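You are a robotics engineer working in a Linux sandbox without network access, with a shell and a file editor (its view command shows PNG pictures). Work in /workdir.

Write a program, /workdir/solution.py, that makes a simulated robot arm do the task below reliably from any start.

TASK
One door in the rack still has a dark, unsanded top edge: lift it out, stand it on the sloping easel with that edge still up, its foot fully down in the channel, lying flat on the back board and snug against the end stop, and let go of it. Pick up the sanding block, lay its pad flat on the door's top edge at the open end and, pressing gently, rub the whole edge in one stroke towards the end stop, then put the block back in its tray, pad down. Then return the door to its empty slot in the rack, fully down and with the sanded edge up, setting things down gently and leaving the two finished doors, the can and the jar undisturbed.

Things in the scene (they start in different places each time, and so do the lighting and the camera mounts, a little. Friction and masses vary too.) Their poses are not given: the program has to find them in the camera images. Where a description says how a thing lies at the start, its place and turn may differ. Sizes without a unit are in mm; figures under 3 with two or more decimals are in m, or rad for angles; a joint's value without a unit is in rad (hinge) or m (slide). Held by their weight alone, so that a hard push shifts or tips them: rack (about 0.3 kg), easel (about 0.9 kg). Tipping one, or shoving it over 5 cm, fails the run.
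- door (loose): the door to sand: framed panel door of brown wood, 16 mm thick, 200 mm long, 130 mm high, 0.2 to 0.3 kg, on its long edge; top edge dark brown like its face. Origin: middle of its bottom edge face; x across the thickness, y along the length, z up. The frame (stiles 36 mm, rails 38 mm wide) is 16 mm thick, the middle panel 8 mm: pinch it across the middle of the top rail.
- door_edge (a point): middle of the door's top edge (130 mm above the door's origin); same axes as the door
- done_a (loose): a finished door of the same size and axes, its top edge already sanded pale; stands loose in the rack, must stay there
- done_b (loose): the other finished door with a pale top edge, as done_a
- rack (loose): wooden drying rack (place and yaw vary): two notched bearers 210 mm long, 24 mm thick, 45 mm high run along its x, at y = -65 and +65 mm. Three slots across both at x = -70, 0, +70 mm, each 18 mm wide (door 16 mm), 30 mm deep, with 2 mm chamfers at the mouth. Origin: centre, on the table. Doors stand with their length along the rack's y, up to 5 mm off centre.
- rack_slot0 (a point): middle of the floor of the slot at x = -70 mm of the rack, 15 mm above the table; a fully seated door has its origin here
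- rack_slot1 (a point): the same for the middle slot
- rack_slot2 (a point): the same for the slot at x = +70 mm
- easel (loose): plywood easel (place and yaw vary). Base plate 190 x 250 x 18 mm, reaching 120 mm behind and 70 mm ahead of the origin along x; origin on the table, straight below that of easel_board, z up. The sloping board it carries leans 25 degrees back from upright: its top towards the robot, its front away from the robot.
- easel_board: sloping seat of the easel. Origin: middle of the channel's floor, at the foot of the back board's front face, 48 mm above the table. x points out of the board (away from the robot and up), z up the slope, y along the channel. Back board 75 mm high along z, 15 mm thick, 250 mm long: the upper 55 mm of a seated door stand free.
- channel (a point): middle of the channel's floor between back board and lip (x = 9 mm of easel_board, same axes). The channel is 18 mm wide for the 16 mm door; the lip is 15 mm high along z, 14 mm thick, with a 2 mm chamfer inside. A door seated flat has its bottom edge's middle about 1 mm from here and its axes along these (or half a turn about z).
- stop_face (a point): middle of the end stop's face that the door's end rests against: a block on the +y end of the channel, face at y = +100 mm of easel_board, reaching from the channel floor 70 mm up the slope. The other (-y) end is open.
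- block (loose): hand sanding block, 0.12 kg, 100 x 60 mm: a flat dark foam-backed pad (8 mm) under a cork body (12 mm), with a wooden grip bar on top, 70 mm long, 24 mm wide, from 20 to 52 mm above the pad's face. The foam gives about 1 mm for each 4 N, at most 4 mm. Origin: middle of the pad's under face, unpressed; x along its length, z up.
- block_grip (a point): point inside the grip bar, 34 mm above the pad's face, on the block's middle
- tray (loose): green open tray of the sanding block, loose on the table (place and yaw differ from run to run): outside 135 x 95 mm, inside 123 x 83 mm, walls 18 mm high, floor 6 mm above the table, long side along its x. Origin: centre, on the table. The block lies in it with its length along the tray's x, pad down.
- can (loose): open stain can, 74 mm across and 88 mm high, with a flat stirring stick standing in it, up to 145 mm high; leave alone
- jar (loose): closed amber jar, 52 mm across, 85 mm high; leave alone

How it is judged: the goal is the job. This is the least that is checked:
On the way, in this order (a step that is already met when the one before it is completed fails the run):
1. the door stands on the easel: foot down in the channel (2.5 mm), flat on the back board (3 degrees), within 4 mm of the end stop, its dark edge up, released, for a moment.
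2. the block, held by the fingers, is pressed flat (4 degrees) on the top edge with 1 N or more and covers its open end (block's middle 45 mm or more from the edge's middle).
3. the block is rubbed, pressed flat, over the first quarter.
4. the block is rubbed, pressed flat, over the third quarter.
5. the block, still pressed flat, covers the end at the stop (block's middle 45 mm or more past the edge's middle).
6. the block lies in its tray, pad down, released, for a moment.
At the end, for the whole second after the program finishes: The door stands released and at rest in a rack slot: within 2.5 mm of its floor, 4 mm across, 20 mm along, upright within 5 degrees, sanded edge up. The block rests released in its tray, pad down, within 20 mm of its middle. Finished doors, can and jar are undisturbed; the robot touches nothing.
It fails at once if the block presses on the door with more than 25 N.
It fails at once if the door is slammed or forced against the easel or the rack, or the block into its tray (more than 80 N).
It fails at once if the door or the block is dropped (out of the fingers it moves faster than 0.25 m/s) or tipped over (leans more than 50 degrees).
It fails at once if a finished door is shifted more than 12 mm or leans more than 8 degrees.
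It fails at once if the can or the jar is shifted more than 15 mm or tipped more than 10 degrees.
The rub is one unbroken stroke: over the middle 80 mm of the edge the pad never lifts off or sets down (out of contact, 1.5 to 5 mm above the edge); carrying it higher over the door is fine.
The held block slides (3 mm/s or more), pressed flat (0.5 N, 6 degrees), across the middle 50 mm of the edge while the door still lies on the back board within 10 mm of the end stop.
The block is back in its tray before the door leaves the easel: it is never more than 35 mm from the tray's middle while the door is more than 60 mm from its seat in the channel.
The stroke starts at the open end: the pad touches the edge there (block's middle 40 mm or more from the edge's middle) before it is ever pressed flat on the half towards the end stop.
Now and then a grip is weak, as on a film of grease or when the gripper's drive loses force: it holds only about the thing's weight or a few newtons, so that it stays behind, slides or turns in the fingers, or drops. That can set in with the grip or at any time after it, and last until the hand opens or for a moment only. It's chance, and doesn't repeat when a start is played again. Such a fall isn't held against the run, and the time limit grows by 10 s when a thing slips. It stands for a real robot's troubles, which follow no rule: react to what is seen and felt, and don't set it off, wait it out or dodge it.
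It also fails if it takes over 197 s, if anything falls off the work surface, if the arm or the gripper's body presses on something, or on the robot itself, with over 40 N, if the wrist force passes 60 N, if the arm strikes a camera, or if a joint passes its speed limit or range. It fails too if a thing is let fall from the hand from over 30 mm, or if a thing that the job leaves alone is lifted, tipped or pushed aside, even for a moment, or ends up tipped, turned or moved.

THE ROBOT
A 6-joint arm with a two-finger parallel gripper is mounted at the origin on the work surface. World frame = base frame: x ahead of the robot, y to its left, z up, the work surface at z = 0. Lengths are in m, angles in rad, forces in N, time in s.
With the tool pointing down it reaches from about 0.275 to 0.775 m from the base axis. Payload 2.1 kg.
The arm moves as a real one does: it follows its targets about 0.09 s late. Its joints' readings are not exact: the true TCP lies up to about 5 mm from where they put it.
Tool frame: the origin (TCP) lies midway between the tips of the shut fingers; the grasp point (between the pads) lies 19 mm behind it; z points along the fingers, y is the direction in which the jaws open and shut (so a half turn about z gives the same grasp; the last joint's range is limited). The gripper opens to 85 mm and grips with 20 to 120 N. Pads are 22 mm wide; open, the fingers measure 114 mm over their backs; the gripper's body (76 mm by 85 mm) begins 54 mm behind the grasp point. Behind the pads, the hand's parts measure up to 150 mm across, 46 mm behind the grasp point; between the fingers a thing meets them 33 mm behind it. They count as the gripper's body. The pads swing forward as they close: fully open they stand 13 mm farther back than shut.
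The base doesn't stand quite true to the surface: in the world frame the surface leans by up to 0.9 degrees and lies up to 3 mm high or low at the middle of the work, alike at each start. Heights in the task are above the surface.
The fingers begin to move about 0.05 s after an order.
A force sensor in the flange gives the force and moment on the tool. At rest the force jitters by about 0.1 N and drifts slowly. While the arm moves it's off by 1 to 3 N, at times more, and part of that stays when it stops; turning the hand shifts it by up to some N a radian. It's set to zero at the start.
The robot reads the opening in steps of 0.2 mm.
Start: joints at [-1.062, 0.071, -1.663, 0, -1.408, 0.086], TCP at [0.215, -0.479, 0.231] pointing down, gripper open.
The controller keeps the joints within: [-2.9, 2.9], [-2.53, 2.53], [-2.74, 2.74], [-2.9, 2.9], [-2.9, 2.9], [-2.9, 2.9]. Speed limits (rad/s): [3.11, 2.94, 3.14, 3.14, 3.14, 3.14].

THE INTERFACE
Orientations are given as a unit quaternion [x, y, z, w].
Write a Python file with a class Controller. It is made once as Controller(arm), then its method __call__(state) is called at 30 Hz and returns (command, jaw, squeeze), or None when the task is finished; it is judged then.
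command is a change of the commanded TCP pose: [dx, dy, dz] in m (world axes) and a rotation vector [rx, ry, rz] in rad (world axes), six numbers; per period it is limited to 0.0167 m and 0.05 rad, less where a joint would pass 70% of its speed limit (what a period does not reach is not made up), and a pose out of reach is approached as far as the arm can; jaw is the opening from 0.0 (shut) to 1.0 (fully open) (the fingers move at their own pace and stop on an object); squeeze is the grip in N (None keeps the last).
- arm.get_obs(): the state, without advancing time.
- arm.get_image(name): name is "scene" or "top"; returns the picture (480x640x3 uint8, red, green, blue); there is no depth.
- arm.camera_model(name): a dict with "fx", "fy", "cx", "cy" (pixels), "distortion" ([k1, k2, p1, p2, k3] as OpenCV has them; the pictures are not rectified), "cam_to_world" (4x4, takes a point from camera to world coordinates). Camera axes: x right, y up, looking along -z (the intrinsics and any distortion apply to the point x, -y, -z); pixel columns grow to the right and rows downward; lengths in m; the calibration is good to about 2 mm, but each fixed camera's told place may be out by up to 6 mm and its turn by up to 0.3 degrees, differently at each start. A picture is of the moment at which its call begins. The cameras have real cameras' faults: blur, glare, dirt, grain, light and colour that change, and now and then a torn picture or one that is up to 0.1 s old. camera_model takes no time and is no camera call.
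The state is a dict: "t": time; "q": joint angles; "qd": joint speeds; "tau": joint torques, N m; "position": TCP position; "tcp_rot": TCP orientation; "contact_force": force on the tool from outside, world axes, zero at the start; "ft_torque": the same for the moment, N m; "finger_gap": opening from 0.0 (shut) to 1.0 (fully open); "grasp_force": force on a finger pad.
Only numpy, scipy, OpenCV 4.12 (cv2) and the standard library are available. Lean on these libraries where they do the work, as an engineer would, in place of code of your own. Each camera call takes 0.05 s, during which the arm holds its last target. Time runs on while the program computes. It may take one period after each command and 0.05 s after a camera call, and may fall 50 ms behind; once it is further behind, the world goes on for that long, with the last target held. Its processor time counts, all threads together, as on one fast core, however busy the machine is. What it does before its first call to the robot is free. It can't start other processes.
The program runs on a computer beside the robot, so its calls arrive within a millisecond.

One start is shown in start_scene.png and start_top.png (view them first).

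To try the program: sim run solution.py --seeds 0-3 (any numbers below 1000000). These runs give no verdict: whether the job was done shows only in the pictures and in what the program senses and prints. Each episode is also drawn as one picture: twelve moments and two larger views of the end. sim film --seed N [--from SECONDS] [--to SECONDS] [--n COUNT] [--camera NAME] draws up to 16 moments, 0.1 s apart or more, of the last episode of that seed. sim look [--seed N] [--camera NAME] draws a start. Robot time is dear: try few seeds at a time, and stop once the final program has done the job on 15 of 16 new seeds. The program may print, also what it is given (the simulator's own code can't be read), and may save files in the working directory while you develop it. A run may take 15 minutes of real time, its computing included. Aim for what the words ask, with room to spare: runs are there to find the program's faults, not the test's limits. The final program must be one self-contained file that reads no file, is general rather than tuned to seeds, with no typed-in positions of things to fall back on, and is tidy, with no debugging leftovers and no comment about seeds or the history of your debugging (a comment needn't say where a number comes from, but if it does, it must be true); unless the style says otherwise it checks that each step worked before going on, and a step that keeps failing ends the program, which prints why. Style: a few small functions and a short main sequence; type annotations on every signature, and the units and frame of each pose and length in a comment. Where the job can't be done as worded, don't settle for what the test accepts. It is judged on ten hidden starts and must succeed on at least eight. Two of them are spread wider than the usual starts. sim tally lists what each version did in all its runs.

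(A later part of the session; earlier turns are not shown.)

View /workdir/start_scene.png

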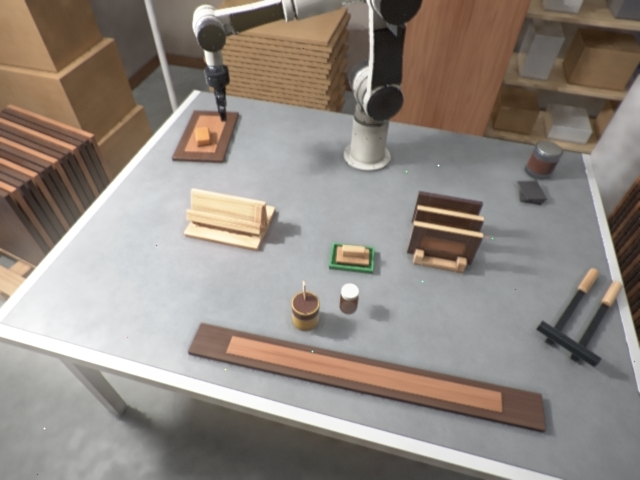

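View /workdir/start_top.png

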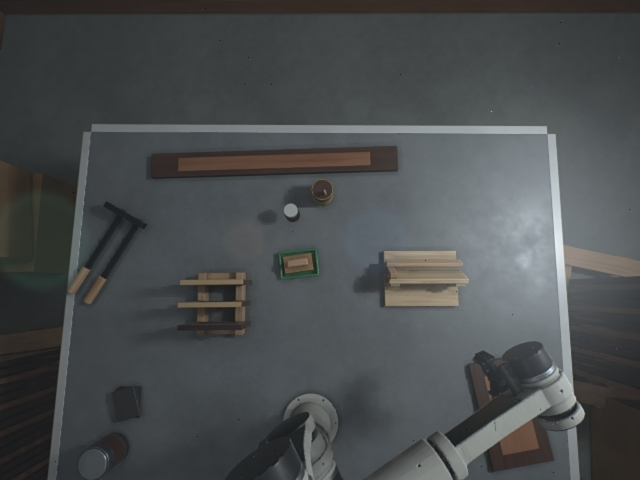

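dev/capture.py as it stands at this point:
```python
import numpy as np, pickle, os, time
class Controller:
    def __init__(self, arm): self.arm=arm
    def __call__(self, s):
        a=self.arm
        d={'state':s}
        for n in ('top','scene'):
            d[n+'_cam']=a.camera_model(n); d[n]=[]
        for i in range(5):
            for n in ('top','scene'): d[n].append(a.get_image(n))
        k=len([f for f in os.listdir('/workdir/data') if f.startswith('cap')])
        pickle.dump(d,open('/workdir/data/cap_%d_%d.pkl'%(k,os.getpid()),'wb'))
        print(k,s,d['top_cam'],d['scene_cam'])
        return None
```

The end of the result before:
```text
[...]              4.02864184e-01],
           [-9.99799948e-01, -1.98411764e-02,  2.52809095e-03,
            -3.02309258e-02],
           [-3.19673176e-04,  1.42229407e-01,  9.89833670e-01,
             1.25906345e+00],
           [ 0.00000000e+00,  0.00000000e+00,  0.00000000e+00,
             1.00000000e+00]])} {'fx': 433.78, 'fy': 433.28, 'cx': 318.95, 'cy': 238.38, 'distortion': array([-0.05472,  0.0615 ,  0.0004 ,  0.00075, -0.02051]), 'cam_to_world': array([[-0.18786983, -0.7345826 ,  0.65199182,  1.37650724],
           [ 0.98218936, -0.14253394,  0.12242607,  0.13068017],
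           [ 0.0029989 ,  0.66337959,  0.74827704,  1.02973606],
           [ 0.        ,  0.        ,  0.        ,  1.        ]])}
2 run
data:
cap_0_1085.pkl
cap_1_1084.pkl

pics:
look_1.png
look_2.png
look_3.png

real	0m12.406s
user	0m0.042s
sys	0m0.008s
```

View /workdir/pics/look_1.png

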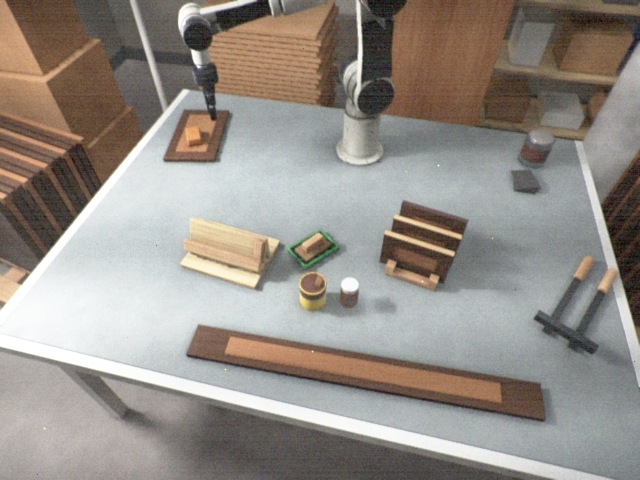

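```bash
cd /workdir; sed -i 's/print(k,s.*/print(k,os.getpid())/; s/range(5)/range(4)/' dev/capture.py; sim run dev/capture.py --seeds 2-15 | grep -v peaks | tr '\n' ' '; ls data
cat > dev/mont.py <<'E'
import pickle,glob,cv2,numpy as np
fs=sorted(glob.glob('data/cap*'),key=lambda f:int(f.split('_')[2][:-4]))
for n,(y0,y1,x0,x1) in dict(top=(140,400,130,530),scene=(130,390,130,530)).items():
    ims=[np.median(pickle.load(open(f,'rb'))[n],0).astype(np.uint8)[y0:y1,x0:x1,::-1] for f in fs]
    cv2.imwrite(f'pics/m_{n}.png',np.vstack([np.hstack(ims[i:i+4]) for i in range(0,16,4)]))
E
python3 dev/mont.py
```

View /workdir/pics/m_top.png

View /workdir/pics/m_scene.png

```text
seed 2: ran (1.7 s)   printed:     2 2282 seed 3: ran (1.7 s)   printed:     4 2287 seed 4: ran (1.7 s)   printed:     5 2286 seed 5: ran (1.7 s)   printed:     3 2284 seed 6: ran (1.7 s)   printed:     6 4194 seed 7: ran (1.7 s)   printed:     7 4273 seed 8: ran (1.7 s)   printed:     8 4276 seed 9: ran (1.7 s)   printed:     9 4279 seed 10: ran (1.7 s)   printed:     10 5449 seed 11: ran (1.7 s)   printed:     11 6053 seed 12: ran (1.7 s)   printed:     12 6230 seed 13: ran (1.7 s)   printed:     13 6237 seed 14: ran (1.7 s)   printed:     14 7444 seed 15: ran (1.7 s)   printed:     15 8095 14 run cap_0_1085.pkl
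cap_10_5449.pkl
cap_11_6053.pkl
cap_12_6230.pkl
cap_13_6237.pkl
cap_14_7444.pkl
cap_15_8095.pkl
cap_1_1084.pkl
cap_2_2282.pkl
cap_3_2284.pkl
cap_4_2287.pkl
cap_5_2286.pkl
cap_6_4194.pkl
cap_7_4273.pkl
cap_8_4276.pkl
cap_9_4279.pkl
```

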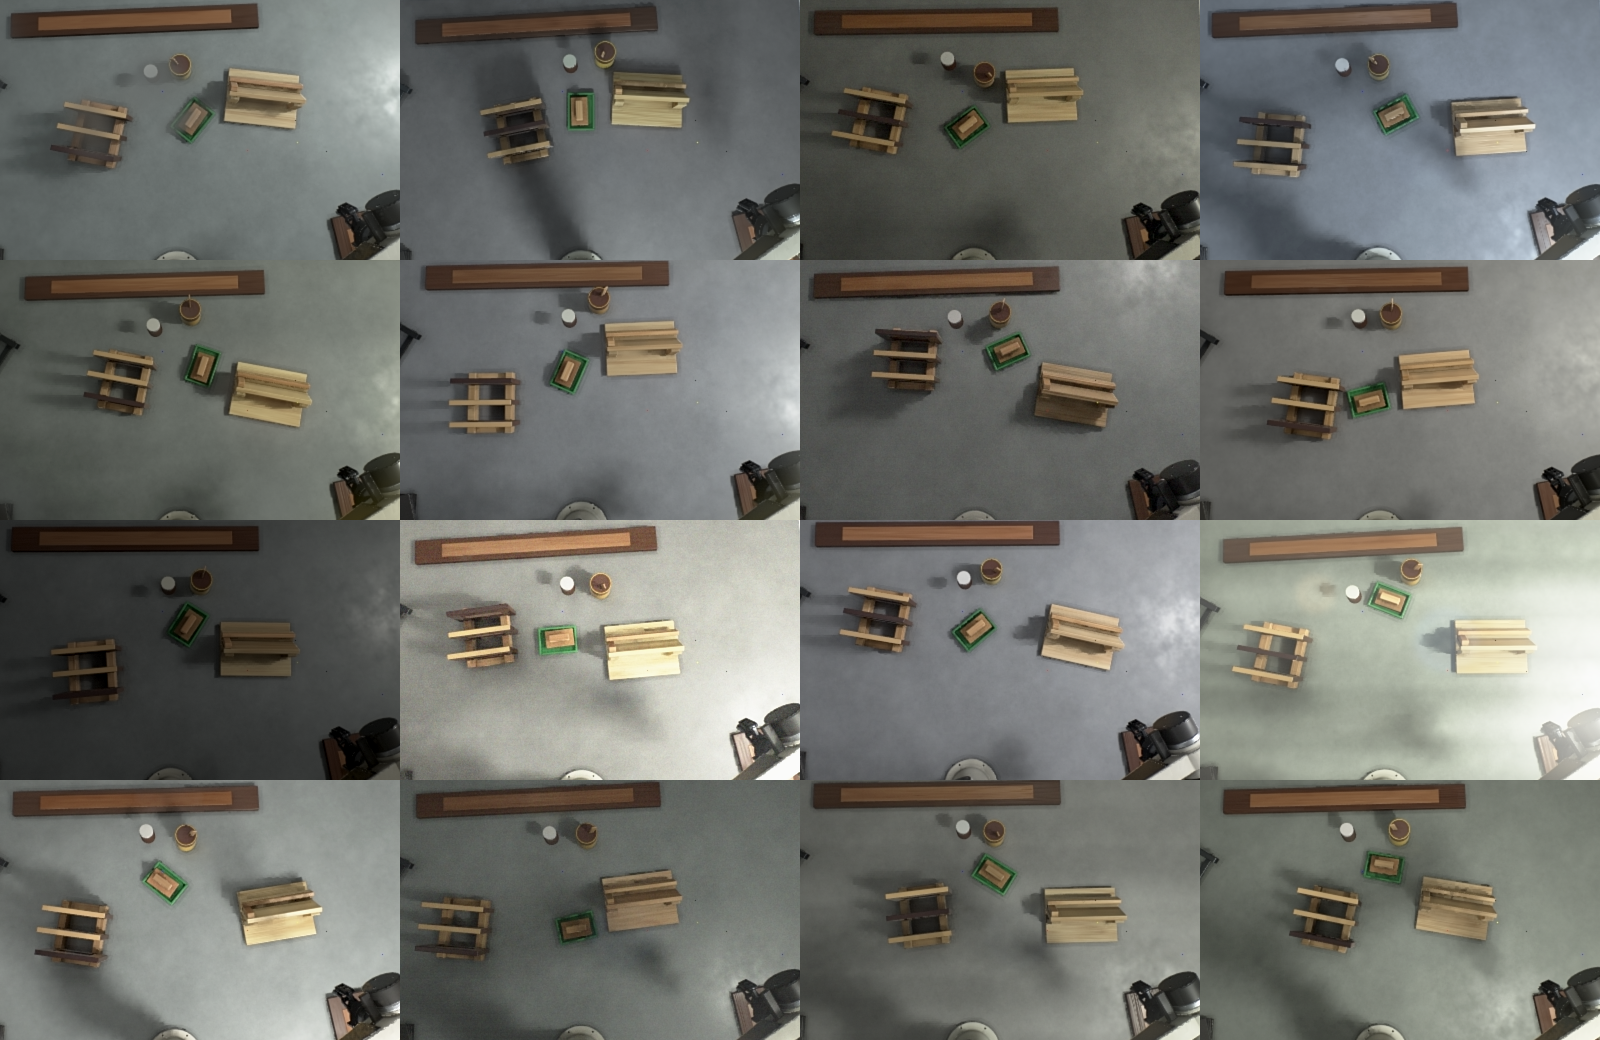

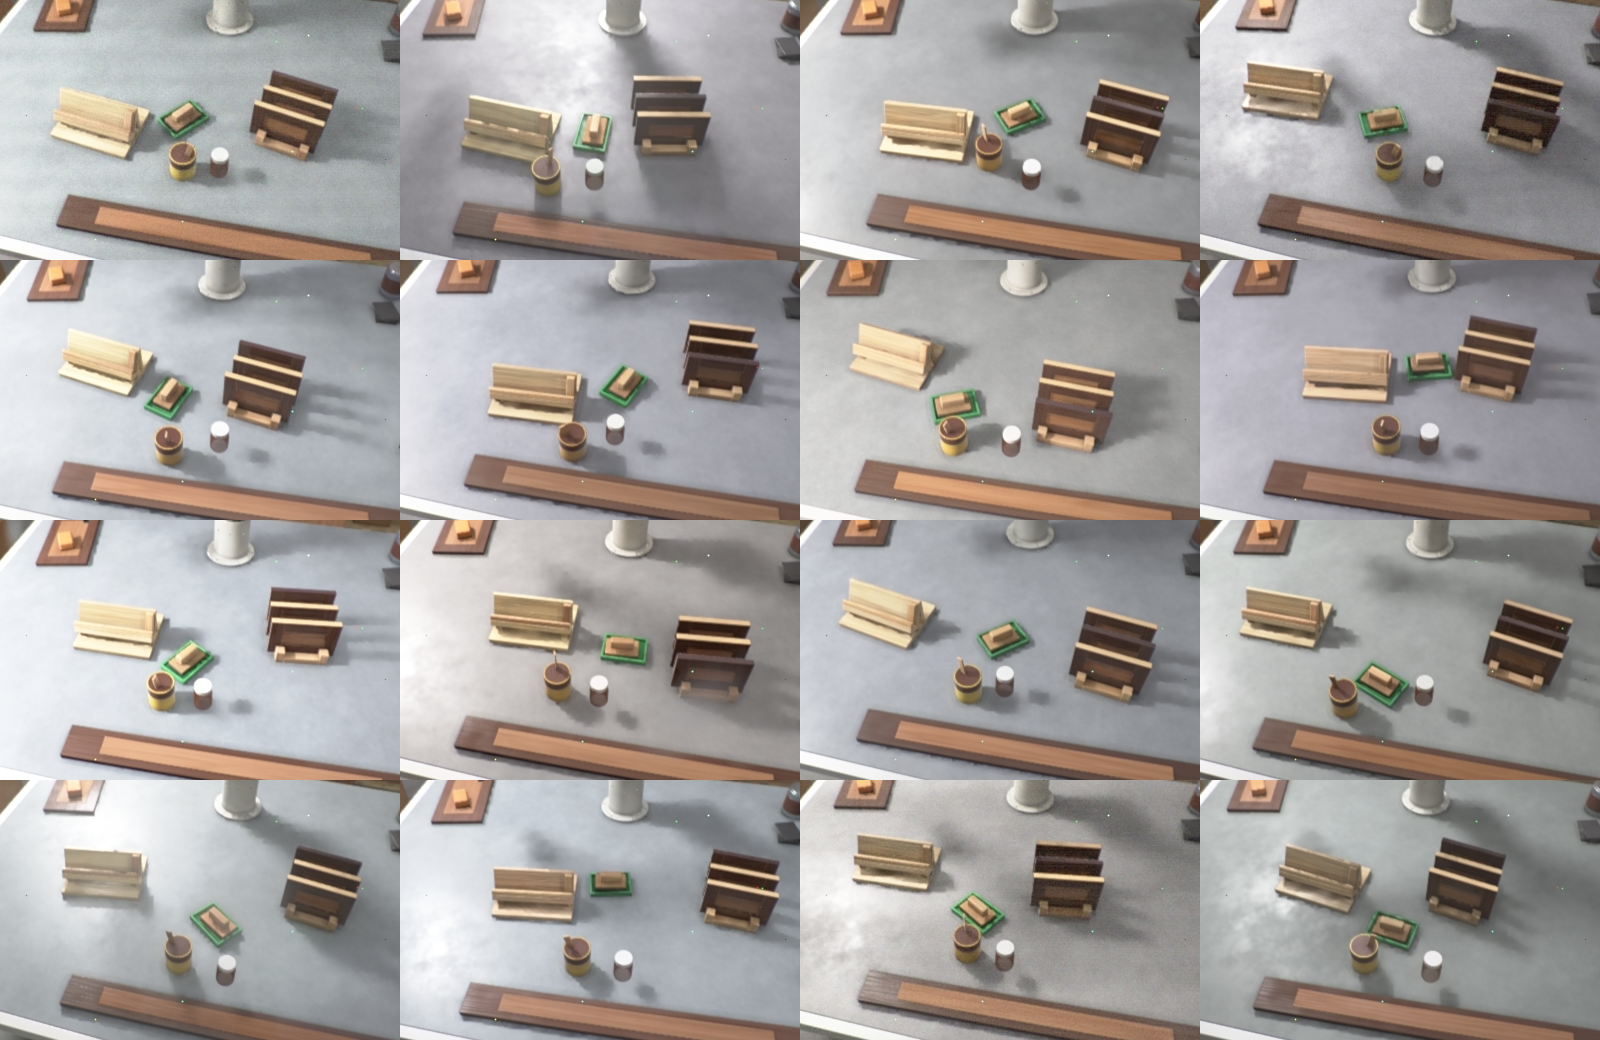

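```bash
cd /workdir; cat > dev/zoom.py <<'E'
import pickle,glob,cv2,numpy as np
fs=sorted(glob.glob('data/cap*'),key=lambda f:int(f.split('_')[2][:-4]))
rows=[]
for k,(ty,sy) in ((10,(200,190)),(3,(220,180))):
    d=pickle.load(open(fs[k],'rb'))
    for n,y in (('top',ty),('scene',sy)):
        im=np.mean(d[n],0).astype(np.uint8)[y:y+125,155:505,::-1]
        rows.append(cv2.resize(im,None,fx=5,fy=5,interpolation=cv2.INTER_CUBIC))
cv2.imwrite('pics/z1.png',np.vstack(rows[:2]));cv2.imwrite('pics/z2.png',np.vstack(rows[2:]))
E
python3 dev/zoom.py
```

View /workdir/pics/z1.png

View /workdir/pics/z2.png

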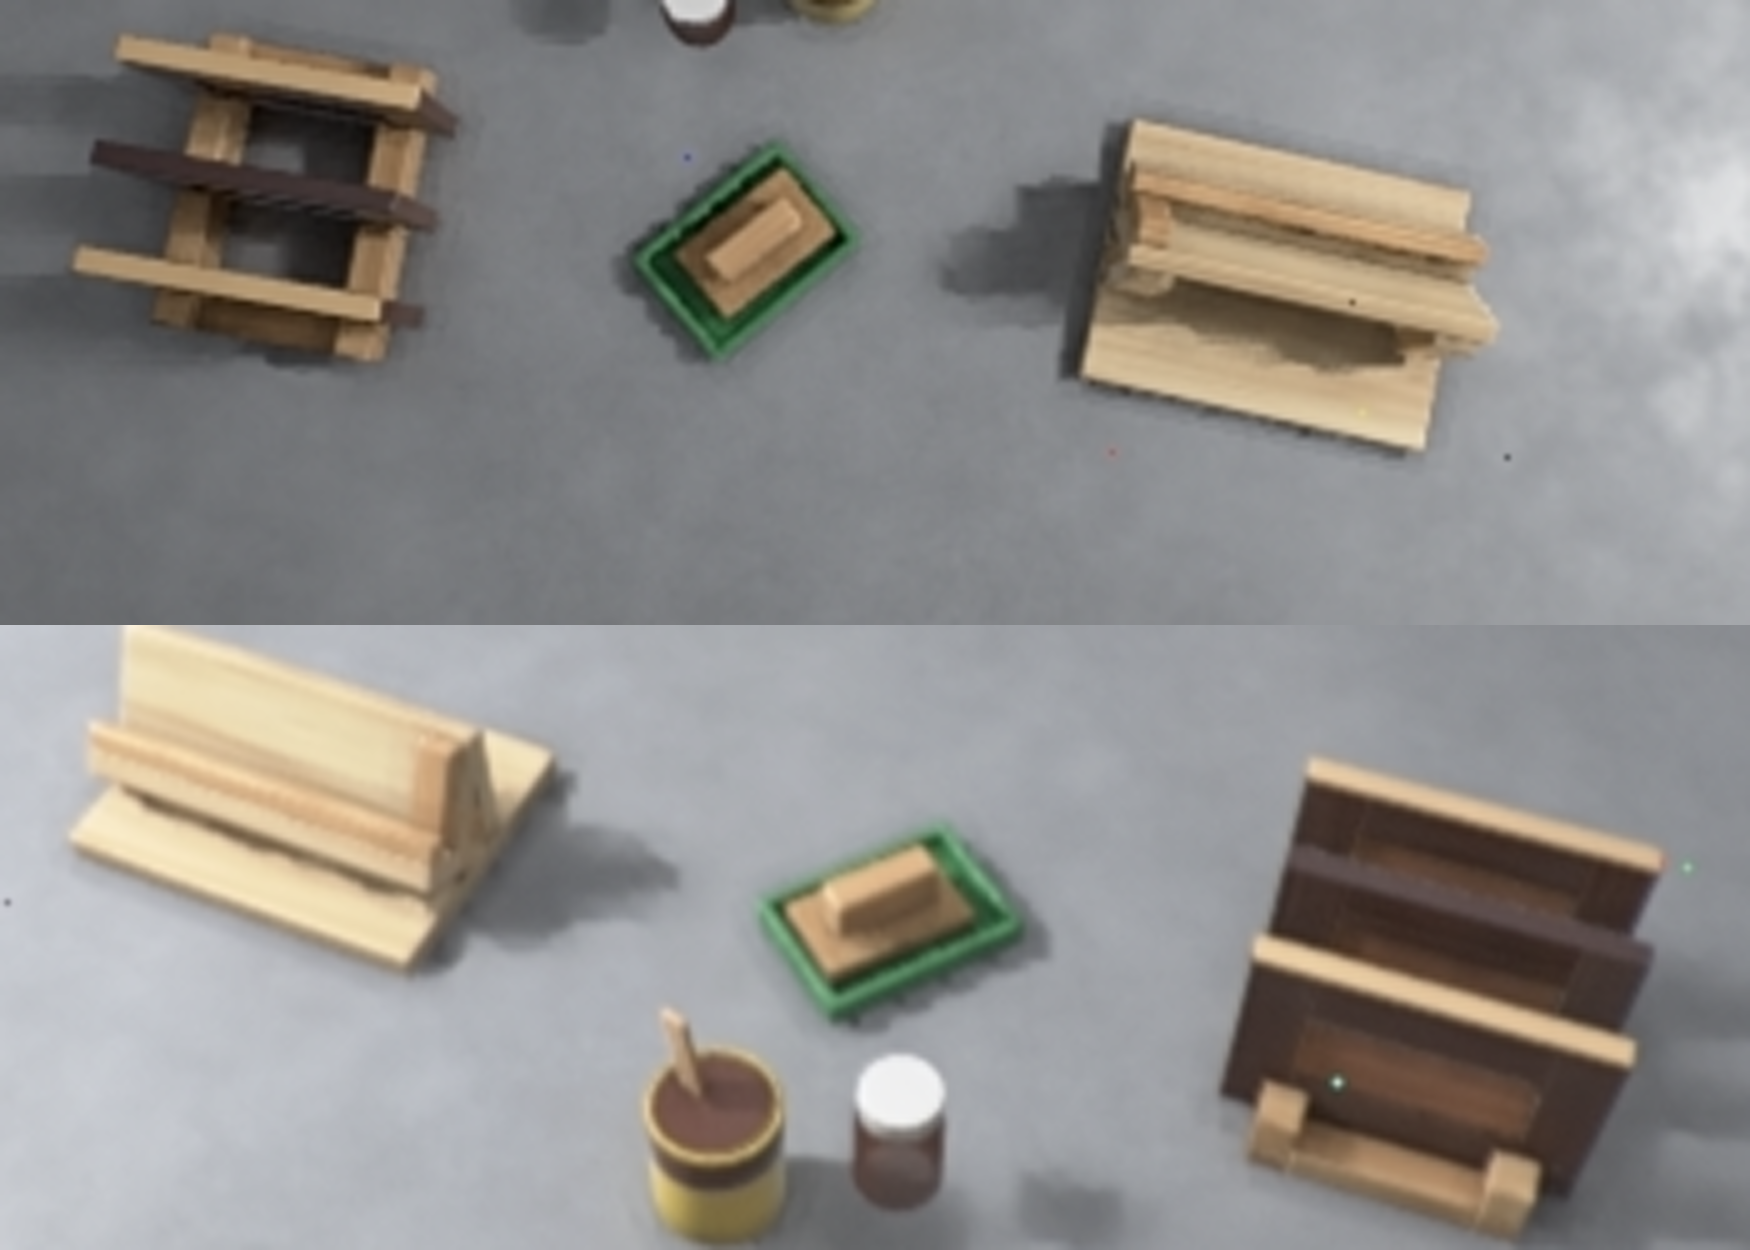

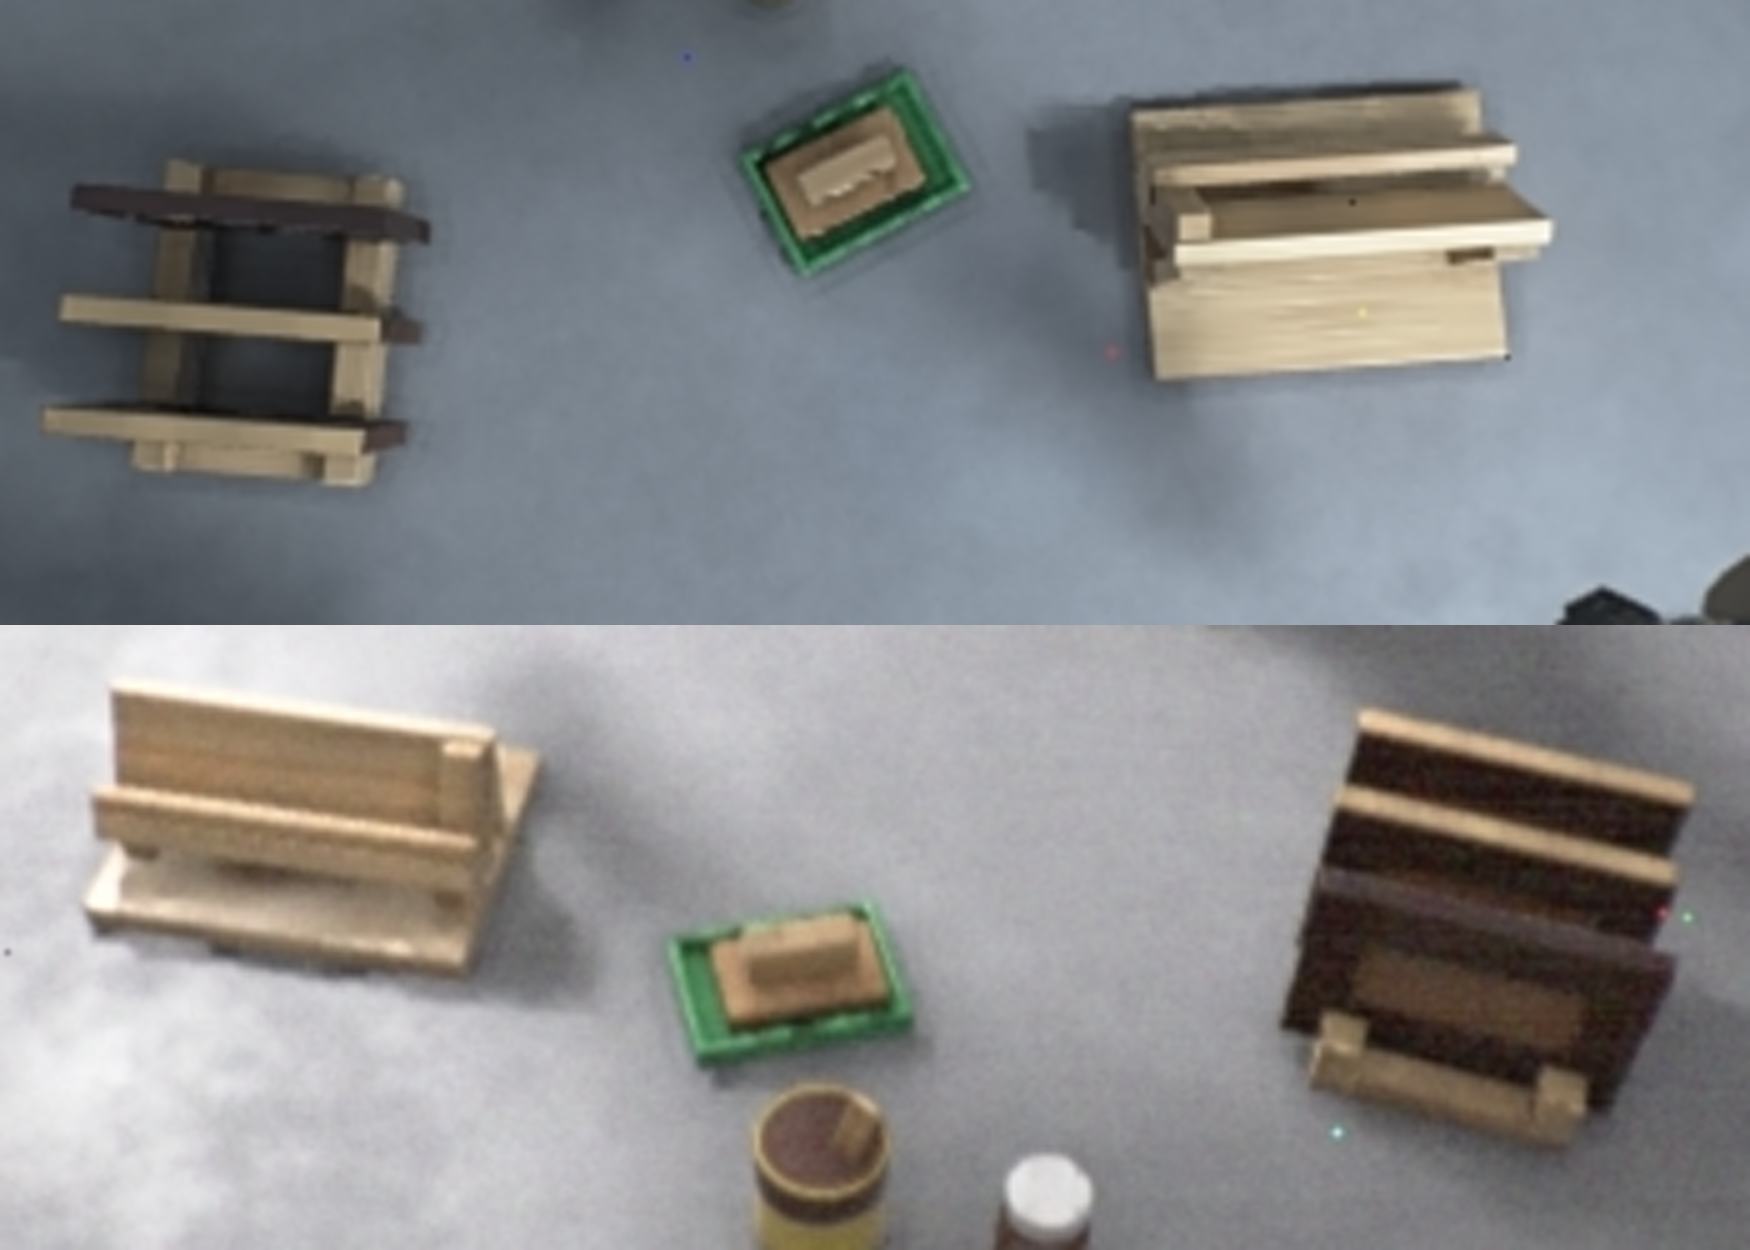

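```bash
cd /workdir; cat > dev/vis.py <<'E'
from __future__ import annotations
import itertools
from typing import Any, Callable, Generator, NamedTuple, Sequence

import cv2
import numpy as np
from scipy.optimize import minimize
from scipy.spatial.transform import Rotation

Array = np.ndarray
MM = 1e-3
cv2.setNumThreads(1)

def pose(x: float = 0, y: float = 0, z: float = 0, rx: float = 0, ry: float = 0, rz: float = 0) -> Array:
    out = np.eye(4)
    out[:3, :3] = Rotation.from_rotvec([rx, ry, rz]).as_matrix()
    out[:3, 3] = x, y, z
    return out
inv=np.linalg.inv

def box(x, y, z, frame=np.eye(4)):
    """Affine map from the cube [-1, 1]^3"""
    span = np.array([x, y, z]) * MM
    return frame @ pose(*span.mean(1)) @ np.diag([*(span[:, 1] - span[:, 0]) / 2, 1])

BOARD = pose(z=48 * MM, ry=-np.radians(25))
SLOTS = [pose(x=x * MM, z=15 * MM) for x in (-70, 0, 70)]
DOOR = np.array([box((-8, 8), (-100, 100), (0, 130))])
RACK = np.array([box((-105, 105), (y - 12, y + 12), (0, 45)) for y in (-65, 65)])
FULL_RACK = np.concatenate([RACK] + [slot @ DOOR for slot in SLOTS])
EASEL = np.array([box((-120, 70), (-125, 125), (0, 18)),
                  box((-15, 0), (-125, 125), (-15, 75), BOARD),
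                  box((18, 32), (-125, 125), (-15, 15), BOARD),
                  box((0, 18), (100, 120), (0, 70), BOARD)])
BLOCK = np.array([box((-50, 50), (-30, 30), (8, 20)), box((-35, 35), (-12, 12), (20, 52))])
TRAY = np.array([box((-67.5, 67.5), y, (0, 18)) for y in ((-47.5, -41.5), (41.5, 47.5))]
                + [box(x, (-47.5, 47.5), (0, 18)) for x in ((-67.5, -61.5), (61.5, 67.5))])
NOTHING = np.zeros((0, 4, 4))

def apply(frame, points):
    return points @ np.swapaxes(frame[..., :3, :3], -1, -2) + frame[..., None, :3, 3]

class View:
    def __init__(self, frames, model):
        self.model = model
        self.eye = model["cam_to_world"][:3, 3]
        self.to_camera = np.diag([1., -1, -1, 1]) @ inv(model["cam_to_world"])
        matrix = np.array([[model["fx"], 0, model["cx"]], [0, model["fy"], model["cy"]], [0, 0, 1]])
        self.matrix = matrix
        raw = np.median(frames, axis=0).astype(np.float32)
        rgb = cv2.undistort(raw, matrix, np.asarray(model["distortion"]))
        self.rgb=rgb
        small = cv2.resize(rgb, None, fx=1 / 4, fy=1 / 4, interpolation=cv2.INTER_AREA).astype(np.uint8)
        table = cv2.resize(cv2.medianBlur(small, 41), rgb.shape[1::-1]).astype(np.float32)
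        red, green, blue = cv2.split(cv2.GaussianBlur((rgb + 4) / (table + 4), (0, 0), 0.6))
        light = (red + green + blue) / 3
        warm = (red - blue) / light
        self.shade = cv2.merge([light, 2 * (red - blue), 2 * (green - red)])
        self.looks = {
            "pale": np.clip(warm / 0.25, 0, 1) * np.clip((red - 0.6) / 0.4, 0, 1),
            "dark": np.clip((0.9 - green) / 0.3, 0, 1) * np.clip((red - green) / light / 0.12, 0, 1),
            "green": np.clip((green - np.maximum(red, blue)) / light / 0.2, 0, 1)}

    def pixels(self, points):
        seen = points @ (self.matrix @ self.to_camera[:3, :3]).T + self.matrix @ self.to_camera[:3, 3]
        return (seen[..., :2] / seen[..., 2:]).astype(np.float32)

def sample(image, pixels):
    flat = np.ascontiguousarray(pixels.reshape(pixels.shape[0], -1, 2), np.float32)
    return cv2.remap(image, flat, None, cv2.INTER_LINEAR).reshape(*pixels.shape[:-1], -1)

CELL = 4 * MM
GRID = np.stack(np.meshgrid(np.arange(0.2, 0.86, CELL), np.arange(-0.6, 0.6, CELL), indexing="ij"), -1)

def search(views, patches, yaws):
    """patches: look, z, x range, y range, weight"""
    layers = {}
    for look, z, *_ in patches:
        points = np.dstack([GRID, np.full(GRID.shape[:2], z * MM)])
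        layers[look, z] = np.mean([sample(v.looks[look], v.pixels(points))[..., 0] for v in views], axis=0)
    cells = np.mgrid[-45:46, -45:46] * CELL / MM
    best = (-np.inf, np.eye(4))
    for yaw in yaws:
        x, y = np.tensordot(pose(rz=-yaw)[:2, :2], cells, 1)
        kernels = dict.fromkeys(layers, 0)
        for look, z, (x0, x1), (y0, y1), weight in patches:
            inside = (x0 <= x) & (x < x1) & (y0 <= y) & (y < y1)
            kernels[look, z] += weight * inside / inside.sum()
        score = sum(cv2.filter2D(layers[key], -1, kernels[key], borderType=cv2.BORDER_CONSTANT) for key in layers)
        cell = np.unravel_index(score.argmax(), score.shape)
        if score[cell] > best[0]:
            best = (float(score[cell]), pose(*GRID[cell], rz=yaw))
    return best

def rack_patches(dark):
    out=[]
    for i,x in enumerate((-70,0,70)):
        out += [("dark" if i==dark else "pale",145,(x-8,x+8),(-100,100),1/3)]
        if i!=dark: out+=[("pale",145,(x-28,x-14),(-100,100),-1/6),("pale",145,(x+14,x+28),(-100,100),-1/6)]
        else: out+=[("pale",145,(x-8,x+8),(-100,100),-1/3)]
    out += [("pale",45,(-105,105),(y-12,y+12),0.2) for y in (-65,65)]
    return out
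EASEL_P=[("pale",18,(-120,70),(-125,125),2.0),("pale",18,(-140,90),(-145,145),-1.4),("pale",113,(-46,-31),(-125,125),0.3)]
TRAY_P=[("green",15,(-68,68),(-48,48),2.5),("green",15,(-46,46),(-26,26),-1.0),("green",15,(-84,84),(-64,64),-1.0)]

def visible_edges(view, boxes, others):
    """pieces x samples x 3 world"""
    pieces = []
    for shape, axis, a, b in itertools.product(boxes, range(3), (-1, 1), (-1, 1)):
        count = int(np.ceil(2 * np.linalg.norm(shape[:3, axis]) / (25 * MM)))
        along = (np.arange(4 * count) + 0.5) / (2 * count) - 1
        line = np.roll(np.column_stack([along, np.full_like(along, a), np.full_like(along, b)]), axis, 1)
        pieces.append(apply(shape, line).reshape(count, 4, 3))
    pieces = np.concatenate(pieces)
    to_cube = inv(np.concatenate([boxes, others]))
    points = pieces.reshape(-1, 3)
    start = apply(to_cube, points + 0.001 * (view.eye - points))
    ray = apply(to_cube, view.eye[None]) - start
    near, far = np.sort([(-1 - start) / ray, (1 - start) / ray], axis=0)
    hidden = (np.maximum(near.max(-1), 0) < far.min(-1)).any(0).reshape(-1, 4).any(1)
    length = np.linalg.norm(view.pixels(pieces[:, -1]) - view.pixels(pieces[:, 0]), axis=1)
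    return pieces[~hidden & (length > 2)]

def contrast(view, pieces, frames):
    px = view.pixels(apply(frames, pieces.reshape(-1, 3))).reshape(len(frames), -1, 4, 2)
    along = px[:, :, -1:] - px[:, :, :1]
    across = 0.7 * along[..., ::-1] * np.float32([1, -1]) / np.linalg.norm(along, axis=-1, keepdims=True)
    step = (sample(view.shade, px + across) - sample(view.shade, px - across)).mean(2)
    return np.sqrt(np.linalg.norm(step, axis=-1)).mean(1)

def moves(rows):
    out = np.tile(np.eye(4), (len(rows), 1, 1))
    out[:, :3, :3] = Rotation.from_rotvec(rows[:, 3:]).as_matrix()
    out[:, :3, 3] = rows[:, :3]
    return out

STEP = np.array([2.5 * MM] * 3 + [np.radians(1.5)] * 3)
def fit(view, boxes, guess, reach, others=NOTHING):
    pieces = apply(inv(guess), visible_edges(view, guess @ boxes, others))
    basis = np.diag(STEP)[list(reach)]
    grid = np.array(list(itertools.product(*[range(-n, n + 1) for n in reach.values()])), float)
    def score(rows): return contrast(view, pieces, guess @ moves(rows @ basis))
    start = grid[score(grid).argmax()]
    simplex = start + 0.5 * np.vstack([np.zeros(len(reach)), np.eye(len(reach))])
    best = minimize(lambda row: -score(row[None])[0], start, method="Nelder-Mead",
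                    options={"initial_simplex": simplex, "xatol": 0.02, "fatol": 1e-4})
    return guess @ moves(best.x[None] @ basis)[0], -best.fun
E
cat > dev/tv.py <<'E'
import pickle,glob,time,sys
sys.path.insert(0,'dev')
from vis import *
np.set_printoptions(precision=1,suppress=True,linewidth=200)
fs=sorted(glob.glob('data/cap*'),key=lambda f:int(f.split('_')[2][:-4]))
def xyy(T): return np.array([T[0,3]*1e3,T[1,3]*1e3,np.degrees(np.arctan2(T[1,0],T[0,0]))])
def draw(v,items,c,S=5,R=55):
    u=v.pixels(c).astype(int); im=cv2.resize(np.clip(v.rgb[u[1]-R:u[1]+R,u[0]-R:u[0]+R,::-1],0,255).astype(np.uint8),None,fx=S,fy=S,interpolation=cv2.INTER_CUBIC)
    for p in v.pixels(visible_edges(v,items,NOTHING)).reshape(-1,2):
        q=(p-(u-R)+.5)*S-.5; cv2.circle(im,(int(round(q[0])),int(round(q[1]))),1,(255,0,0),-1)
    return im
for k,f in enumerate(fs):
    d=pickle.load(open(f,'rb')); t=time.process_time()
    vs=[View(d[n][:3],d[n+'_cam']) for n in('top','scene')]
    t1=time.process_time()
    yaws=np.radians(np.arange(-60,61,5))
    r=[search(vs,rack_patches(i),yaws) for i in range(3)]
    dark=int(np.argmax([a[0] for a in r])); e=search(vs,EASEL_P,yaws); tr=search(vs,TRAY_P,np.radians(np.arange(-90,90,6)))
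    t2=time.process_time()
    print(k,dark,['%.2f'%a[0] for a in r],'%.2f %.2f'%(e[0],tr[0]))
    rows=[];res=[]
    for v in vs:
        R={0:6,1:6,5:3}
        a=fit(v,FULL_RACK,r[dark][1],R); b=fit(v,EASEL,e[1],R); c=fit(v,TRAY,tr[1],{0:5,1:5,5:4},tr[1]@pose(z=.006)@BLOCK)
        bl=fit(v,BLOCK,c[0]@pose(z=.006),{0:4,1:4,5:4},c[0]@TRAY)
        dd=fit(v,DOOR,a[0]@SLOTS[dark],{1:4},a[0]@np.delete(FULL_RACK,2+dark,0))
        res.append([a,b,c,bl,dd])
        rows.append(np.hstack([draw(v,a[0]@FULL_RACK,a[0][:3,3]+[0,0,.07]),draw(v,b[0]@EASEL,b[0][:3,3]+[0,0,.04]),draw(v,np.concatenate([c[0]@TRAY,bl[0]@BLOCK]),c[0][:3,3],10,27)[[*range(540)]+[0]*10]]))
    for n,a,b,g in zip(['rack','easel','tray','block','door'],*res,[r[dark],e,tr,tr,r[dark]]): print('   ',n,xyy(a[0]),'scene-top',xyy(b[0])-xyy(a[0]),'guess',xyy(g[1])-xyy(a[0]),'%.2f %.2f'%(a[1],b[1]))
    if k==0: print(t1-t,t2-t1,time.process_time()-t2)
    cv2.imwrite(f'pics/fit{k}.png',np.vstack(rows))
E
python3 dev/tv.py
```

View /workdir/pics/fit10.png

```text
0 0 ['0.73', '0.55', '0.60'] 1.00 0.57
    rack [492.8 269.9 -11.5] scene-top [-14.2   0.7  -0.7] guess [-4.8  2.1  1.5] 0.47 0.50
    easel [ 641.  -306.    -6.9] scene-top [-15.   -1.3   0.3] guess [-1.   2.   1.9] 0.51 0.35
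    tray [534.3 -53.8 -38.9] scene-top [-1.9  1.7  1.9] guess [ 1.7 -2.2 -3.1] 0.41 0.39
    block [542.8 -58.7 -35.2] scene-top [-12.1   1.5  -1.6] guess [-6.8  2.7 -6.8] 0.53 0.48
    door [425.1 287.8 -11.5] scene-top [-14.1   1.   -0.7] guess [ 62.9 -15.8   1.5] 0.31 0.44
0.4016113490000004 4.4600682250000006 1.6237844799999994
1 1 ['0.57', '0.76', '0.50'] 0.86 0.63
    rack [500.8 209.5  10.4] scene-top [11.6 -7.4  0.1] guess [ 3.2 -1.5 -0.4] 0.53 0.46
    easel [ 630.6 -241.5   -3.9] scene-top [12.2 -5.7 -0.4] guess [13.4 -2.5 -1.1] 0.57 0.36
    tray [566.2  -5.7  -0.6] scene-top [14.6 -7.   4.2] guess [5.8 5.7 0.6] 0.60 0.43
    block [566.1   4.8   1. ] scene-top [14.5 -7.2  2.4] guess [ 5.9 -4.8 -1. ] 0.73 0.51
    door [500.8 210.   10.4] scene-top [11.7 -7.7  0.1] guess [ 3.2 -2.  -0.4] 0.37 0.39
2 1 ['0.61', '0.91', '0.59'] 1.07 0.68
    rack [531.3 342.5  -9.6] scene-top [-3.3  1.8 -0.3] guess [ 0.7  1.5 -0.4] 0.60 0.54
    easel [ 661.  -231.7    3.4] scene-top [-3.9  7.7  0. ] guess [ 3.  -0.3 -3.4] 0.58 0.44
    tray [507.3  33.4 -51.8] scene-top [-2.9  4.3  0. ] guess [12.7  2.6 -2.2] 0.56 0.44
    block [521.3  29.3 -49.8] scene-top [-1.1  6.9 -0.3] guess [-1.3  6.7 -4.2] 0.73 0.53
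    door [531.2 341.4  -9.6] scene-top [-3.2  2.1 -0.3] guess [ 0.8  2.6 -0.4] 0.42 0.44
3 2 ['0.68', '0.73', '1.01'] 0.77 0.69
    rack [445.9 340.7  -5. ] scene-top [ 0.4 -4.6 -0.3] guess [-1.9 -4.7 -0. ] 0.55 0.54
    easel [ 523.6 -393.9    2.9] scene-top [ 3.4 -4.4  0.5] guess [ 0.4 -6.1 -2.9] 0.54 0.40
    tray [543.7 -75.2 -62.9] scene-top [0.9 1.7 0.5] guess [ 8.3 11.2 -3.1] 0.49 0.42
    block [545.1 -60.1 -64.7] scene-top [ 4.4 -3.   0.1] guess [ 6.9 -3.9 -1.3] 0.64 0.49
    door [515.5 332.8  -5. ] scene-top [ 0.6 -3.  -0.3] guess [-71.5   3.2  -0. ] 0.40 0.46
4 0 ['1.06', '0.70', '0.86'] 0.98 0.72
    rack [527.6 202.   -9.8] scene-top [-1.9  1.6  0.3] guess [ 0.4 -2.  -0.2] 0.56 0.51
    easel [ 518.  -311.2  -10.1] scene-top [ 1.6 -0.8  0.5] guess [ 2.  -0.8  0.1] 0.52 0.35
    tray [600.3 -69.1 -19.4] scene-top [-9.5 -4.8  1.5] guess [-8.3 -2.9  1.4] 0.52 0.41
    block [586.2 -72.7 -18. ] scene-top [ 0.9  0.5 -0.2] guess [5.8 0.7 0. ] 0.68 0.51
    door [458.3 212.3  -9.8] scene-top [-1.8  1.7  0.3] guess [ 69.7 -12.3  -0.2] 0.43 0.46
5 2 ['0.60', '0.68', '0.88'] 1.04 0.73
    rack [427.2 324.9   1.8] scene-top [ 5.6  2.  -0. ] guess [ 0.8 -0.9 -1.8] 0.59 0.50
    easel [ 661.2 -201.1    3.4] scene-top [2.  5.2 0.3] guess [2.8 1.1 1.6] 0.53 0.44
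    tray [550.5  49.3 -22.4] scene-top [-9.2  9.1  0.7] guess [-2.5  6.7 -1.6] 0.53 0.44
    block [542.8  57.5 -22. ] scene-top [6.1 2.9 0.1] guess [ 5.2 -1.5 -2. ] 0.70 0.53
    door [497.1 327.9   1.8] scene-top [ 5.6  2.  -0. ] guess [-69.1  -3.9  -1.8] 0.47 0.40
6 2 ['0.62', '0.58', '0.83'] 0.92 0.68
    rack [608.6 223.3  -2.5] scene-top [ 7.4  2.3 -0.5] guess [3.4 0.7 2.5] 0.55 0.48
    easel [ 516.1 -349.7   -9. ] scene-top [8.6 1.7 0.1] guess [11.9 -6.3 -1. ] 0.50 0.36
    tray [ 639.3 -116.4  -65.9] scene-top [ 9.7 10.   1. ] guess [ 8.7  4.4 -0.1] 0.56 0.44
    block [ 648.3 -118.3  -64.7] scene-top [8.3 2.1 0.6] guess [-0.3  6.3 -1.3] 0.67 0.49
    door [678.6 222.7  -2.5] scene-top [ 7.4  1.7 -0.5] guess [-66.6   1.3   2.5] 0.46 0.41
7 0 ['0.92', '0.63', '0.80'] 1.09 0.73
    rack [435.4 242.8  -6.3] scene-top [-0.1  7.6 -1.1] guess [0.6 1.2 1.3] 0.55 0.51
    easel [ 567.7 -184.4    6.3] scene-top [-4.1  5.  -0.5] guess [ 0.3  0.4 -1.3] 0.53 0.44
    tray [468.2  56.6 -74.8] scene-top [-16.2  -5.5   0.5] guess [-8.2 -4.6  2.8] 0.54 0.41
    block [458.   44.4 -73.4] scene-top [-0.5  5.6 -3.4] guess [2.  7.6 1.4] 0.68 0.50
    door [366.4 255.3  -6.3] scene-top [-0.2  5.7 -1.1] guess [ 69.6 -11.3   1.3] 0.35 0.46
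8 0 ['0.82', '0.53', '0.76'] 0.93 0.69
    rack [416.  276.6   6.5] scene-top [12.7 -1.2 -0.3] guess [12.  -8.6  3.5] 0.62 0.50
    easel [ 534.4 -291.9    0.7] scene-top [ 8.9  4.1 -0.1] guess [ 9.6 -0.1 -0.7] 0.53 0.39
    tray [594.6 -43.3 -30.9] scene-top [ 5.9 -4.4  0.3] guess [-2.6 -4.7  0.9] 0.58 0.44
    block [587.1 -50.7 -32.7] scene-top [13.   2.8 -0.3] guess [4.9 2.7 2.7] 0.73 0.49
    door [346.5 269.    6.5] scene-top [12.5 -0.1 -0.3] guess [81.5 -1.   3.5] 0.44 0.47
9 2 ['0.64', '0.62', '0.94'] 0.75 0.72
    rack [570.5 321.1   6.1] scene-top [-8.   1.  -0.7] guess [-2.5 -1.1 -1.1] 0.53 0.46
    easel [ 530.6 -221.6    3.6] scene-top [-4.1  4.1  0.7] guess [9.4 5.6 1.4] 0.47 0.44
    tray [543.4  81.8 -86.5] scene-top [-8.2 -3.2 -1.1] guess [ 8.6 -5.8 -3.5] 0.56 0.48
    block [553.3  68.4 -84.4] scene-top [-4.2  3.1 -0.4] guess [-1.3  7.6 -5.6] 0.62 0.53
    door [640.4 325.3   6.1] scene-top [-8.2  2.4 -0.7] guess [-72.4  -5.3  -1.1] 0.38 0.40
10 1 ['0.70', '0.99', '0.66'] 1.02 0.65
    rack [574.3 325.8  -8.1] scene-top [4.8 5.2 0.3] guess [ 1.7 -1.8 -1.9] 0.54 0.51
    easel [ 556.7 -382.9  -10.8] scene-top [ 5.5  6.1 -0. ] guess [ 7.3 -1.1  0.8] 0.50 0.39
    tray [541.6   7.7 -48.3] scene-top [ 7.7  5.4 -0.7] guess [10.4  0.3  0.3] 0.52 0.43
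    block [550.6  -1.6 -50.3] scene-top [ 7.6  7.2 -0.4] guess [1.4 9.6 2.3] 0.66 0.53
    door [574.3 326.4  -8.1] scene-top [4.9 5.7 0.3] guess [ 1.7 -2.4 -1.9] 0.39 0.37
11 1 ['0.67', '0.94', '0.63'] 0.76 0.70
    rack [481.5 367.2 -10.7] scene-top [ 5.6 -2.6 -1. ] guess [ 2.5 -3.2  0.7] 0.48 0.52
    easel [ 532.4 -386.3   -0.2] scene-top [ 4.8 -2.5  0.3] guess [ 7.6 -1.7  0.2] 0.39 0.42
    tray [677.6 -15.7  68.4] scene-top [  6.8 -11.6  -1.1] guess [ 2.4 -8.3 -2.4] 0.48 0.43
    block [677.2 -26.3  69.8] scene-top [ 6.4 -3.3  0.7] guess [ 2.8  2.3 -3.8] 0.61 0.54
    door [481.9 369.4 -10.7] scene-top [ 5.7 -2.7 -1. ] guess [ 2.1 -5.4  0.7] 0.36 0.42
12 0 ['0.79', '0.52', '0.70'] 0.65 0.60
    rack [415.8 332.3  -7.3] scene-top [11.6 -3.8  0.1] guess [ 8.2 -4.3  2.3] 0.58 0.48
    easel [ 516.9 -348.3    9.6] scene-top [ 8.5  0.8 -0.4] guess [-0.9  0.3  0.4] 0.47 0.32
    tray [601.2  37.9  51.3] scene-top [ 7.9  0.4 -0. ] guess [-1.2  6.1  2.7] 0.56 0.38
    block [594.9  51.2  54.4] scene-top [10.6 -2.5 -1.3] guess [ 5.1 -7.2 -0.4] 0.66 0.48
    door [345.9 337.5  -7.3] scene-top [11.7 -3.1  0.1] guess [78.1 -9.5  2.3] 0.41 0.36
13 0 ['0.96', '0.65', '0.86'] 0.90 0.71
    rack [434.7 413.   -5.4] scene-top [ 0.5 -0.7 -1. ] guess [ 1.3 -1.   0.4] 0.57 0.51
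    easel [ 552.5 -210.4    6.5] scene-top [-3.1 -0.7  0.2] guess [-0.5 -1.6 -1.5] 0.53 0.44
    tray [442.4   9.6 -77.7] scene-top [-14.    1.2   2.7] guess [-6.4  6.4 -0.3] 0.45 0.38
    block [431.   14.9 -79.7] scene-top [2.4 0.2 0.2] guess [5.  1.1 1.7] 0.53 0.43
    door [365.5 424.2  -5.4] scene-top [ 0.2 -3.5 -1. ] guess [ 70.5 -12.2   0.4] 0.40 0.43
14 1 ['0.68', '0.90', '0.57'] 0.78 0.79
    rack [452.  183.8   8.2] scene-top [ 5.5 -1.2 -1. ] guess [ 4.  -3.8  1.8] 0.51 0.50
    easel [ 491.5 -367.2    2.7] scene-top [6.6 3.4 0. ] guess [ 4.5 -0.8 -2.7] 0.49 0.41
    tray [599.  -56.5  59.5] scene-top [ 1.6 -4.  -2.7] guess [9.  0.5 0.5] 0.58 0.46
    block [604.6 -59.2  56.2] scene-top [6.4 1.2 0.1] guess [3.4 3.2 3.8] 0.67 0.54
    door [451.8 185.2   8.2] scene-top [ 5.5 -1.  -1. ] guess [ 4.2 -5.2  1.8] 0.34 0.43
15 0 ['0.98', '0.65', '0.83'] 0.78 0.74
    rack [451.9 187.3 -10.1] scene-top [5.8 0.3 0.7] guess [4.1 0.7 0.1] 0.58 0.50
    easel [ 523.6 -255.7   -8.4] scene-top [ 4.2  2.7 -0.1] guess [ 0.4 -0.3 -1.6] 0.48 0.38
    tray [637.8   1.2  81.3] scene-top [ 6.4  0.  -1.7] guess [ 6.2 -1.2 -3.3] 0.50 0.41
    block [646.8   1.3  82.3] scene-top [ 4.7 -0.6 -0.9] guess [-2.8 -1.3 -4.3] 0.61 0.50
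    door [382.4 196.1 -10.1] scene-top [5.9 1.  0.7] guess [73.6 -8.1  0.1] 0.43 0.42
```

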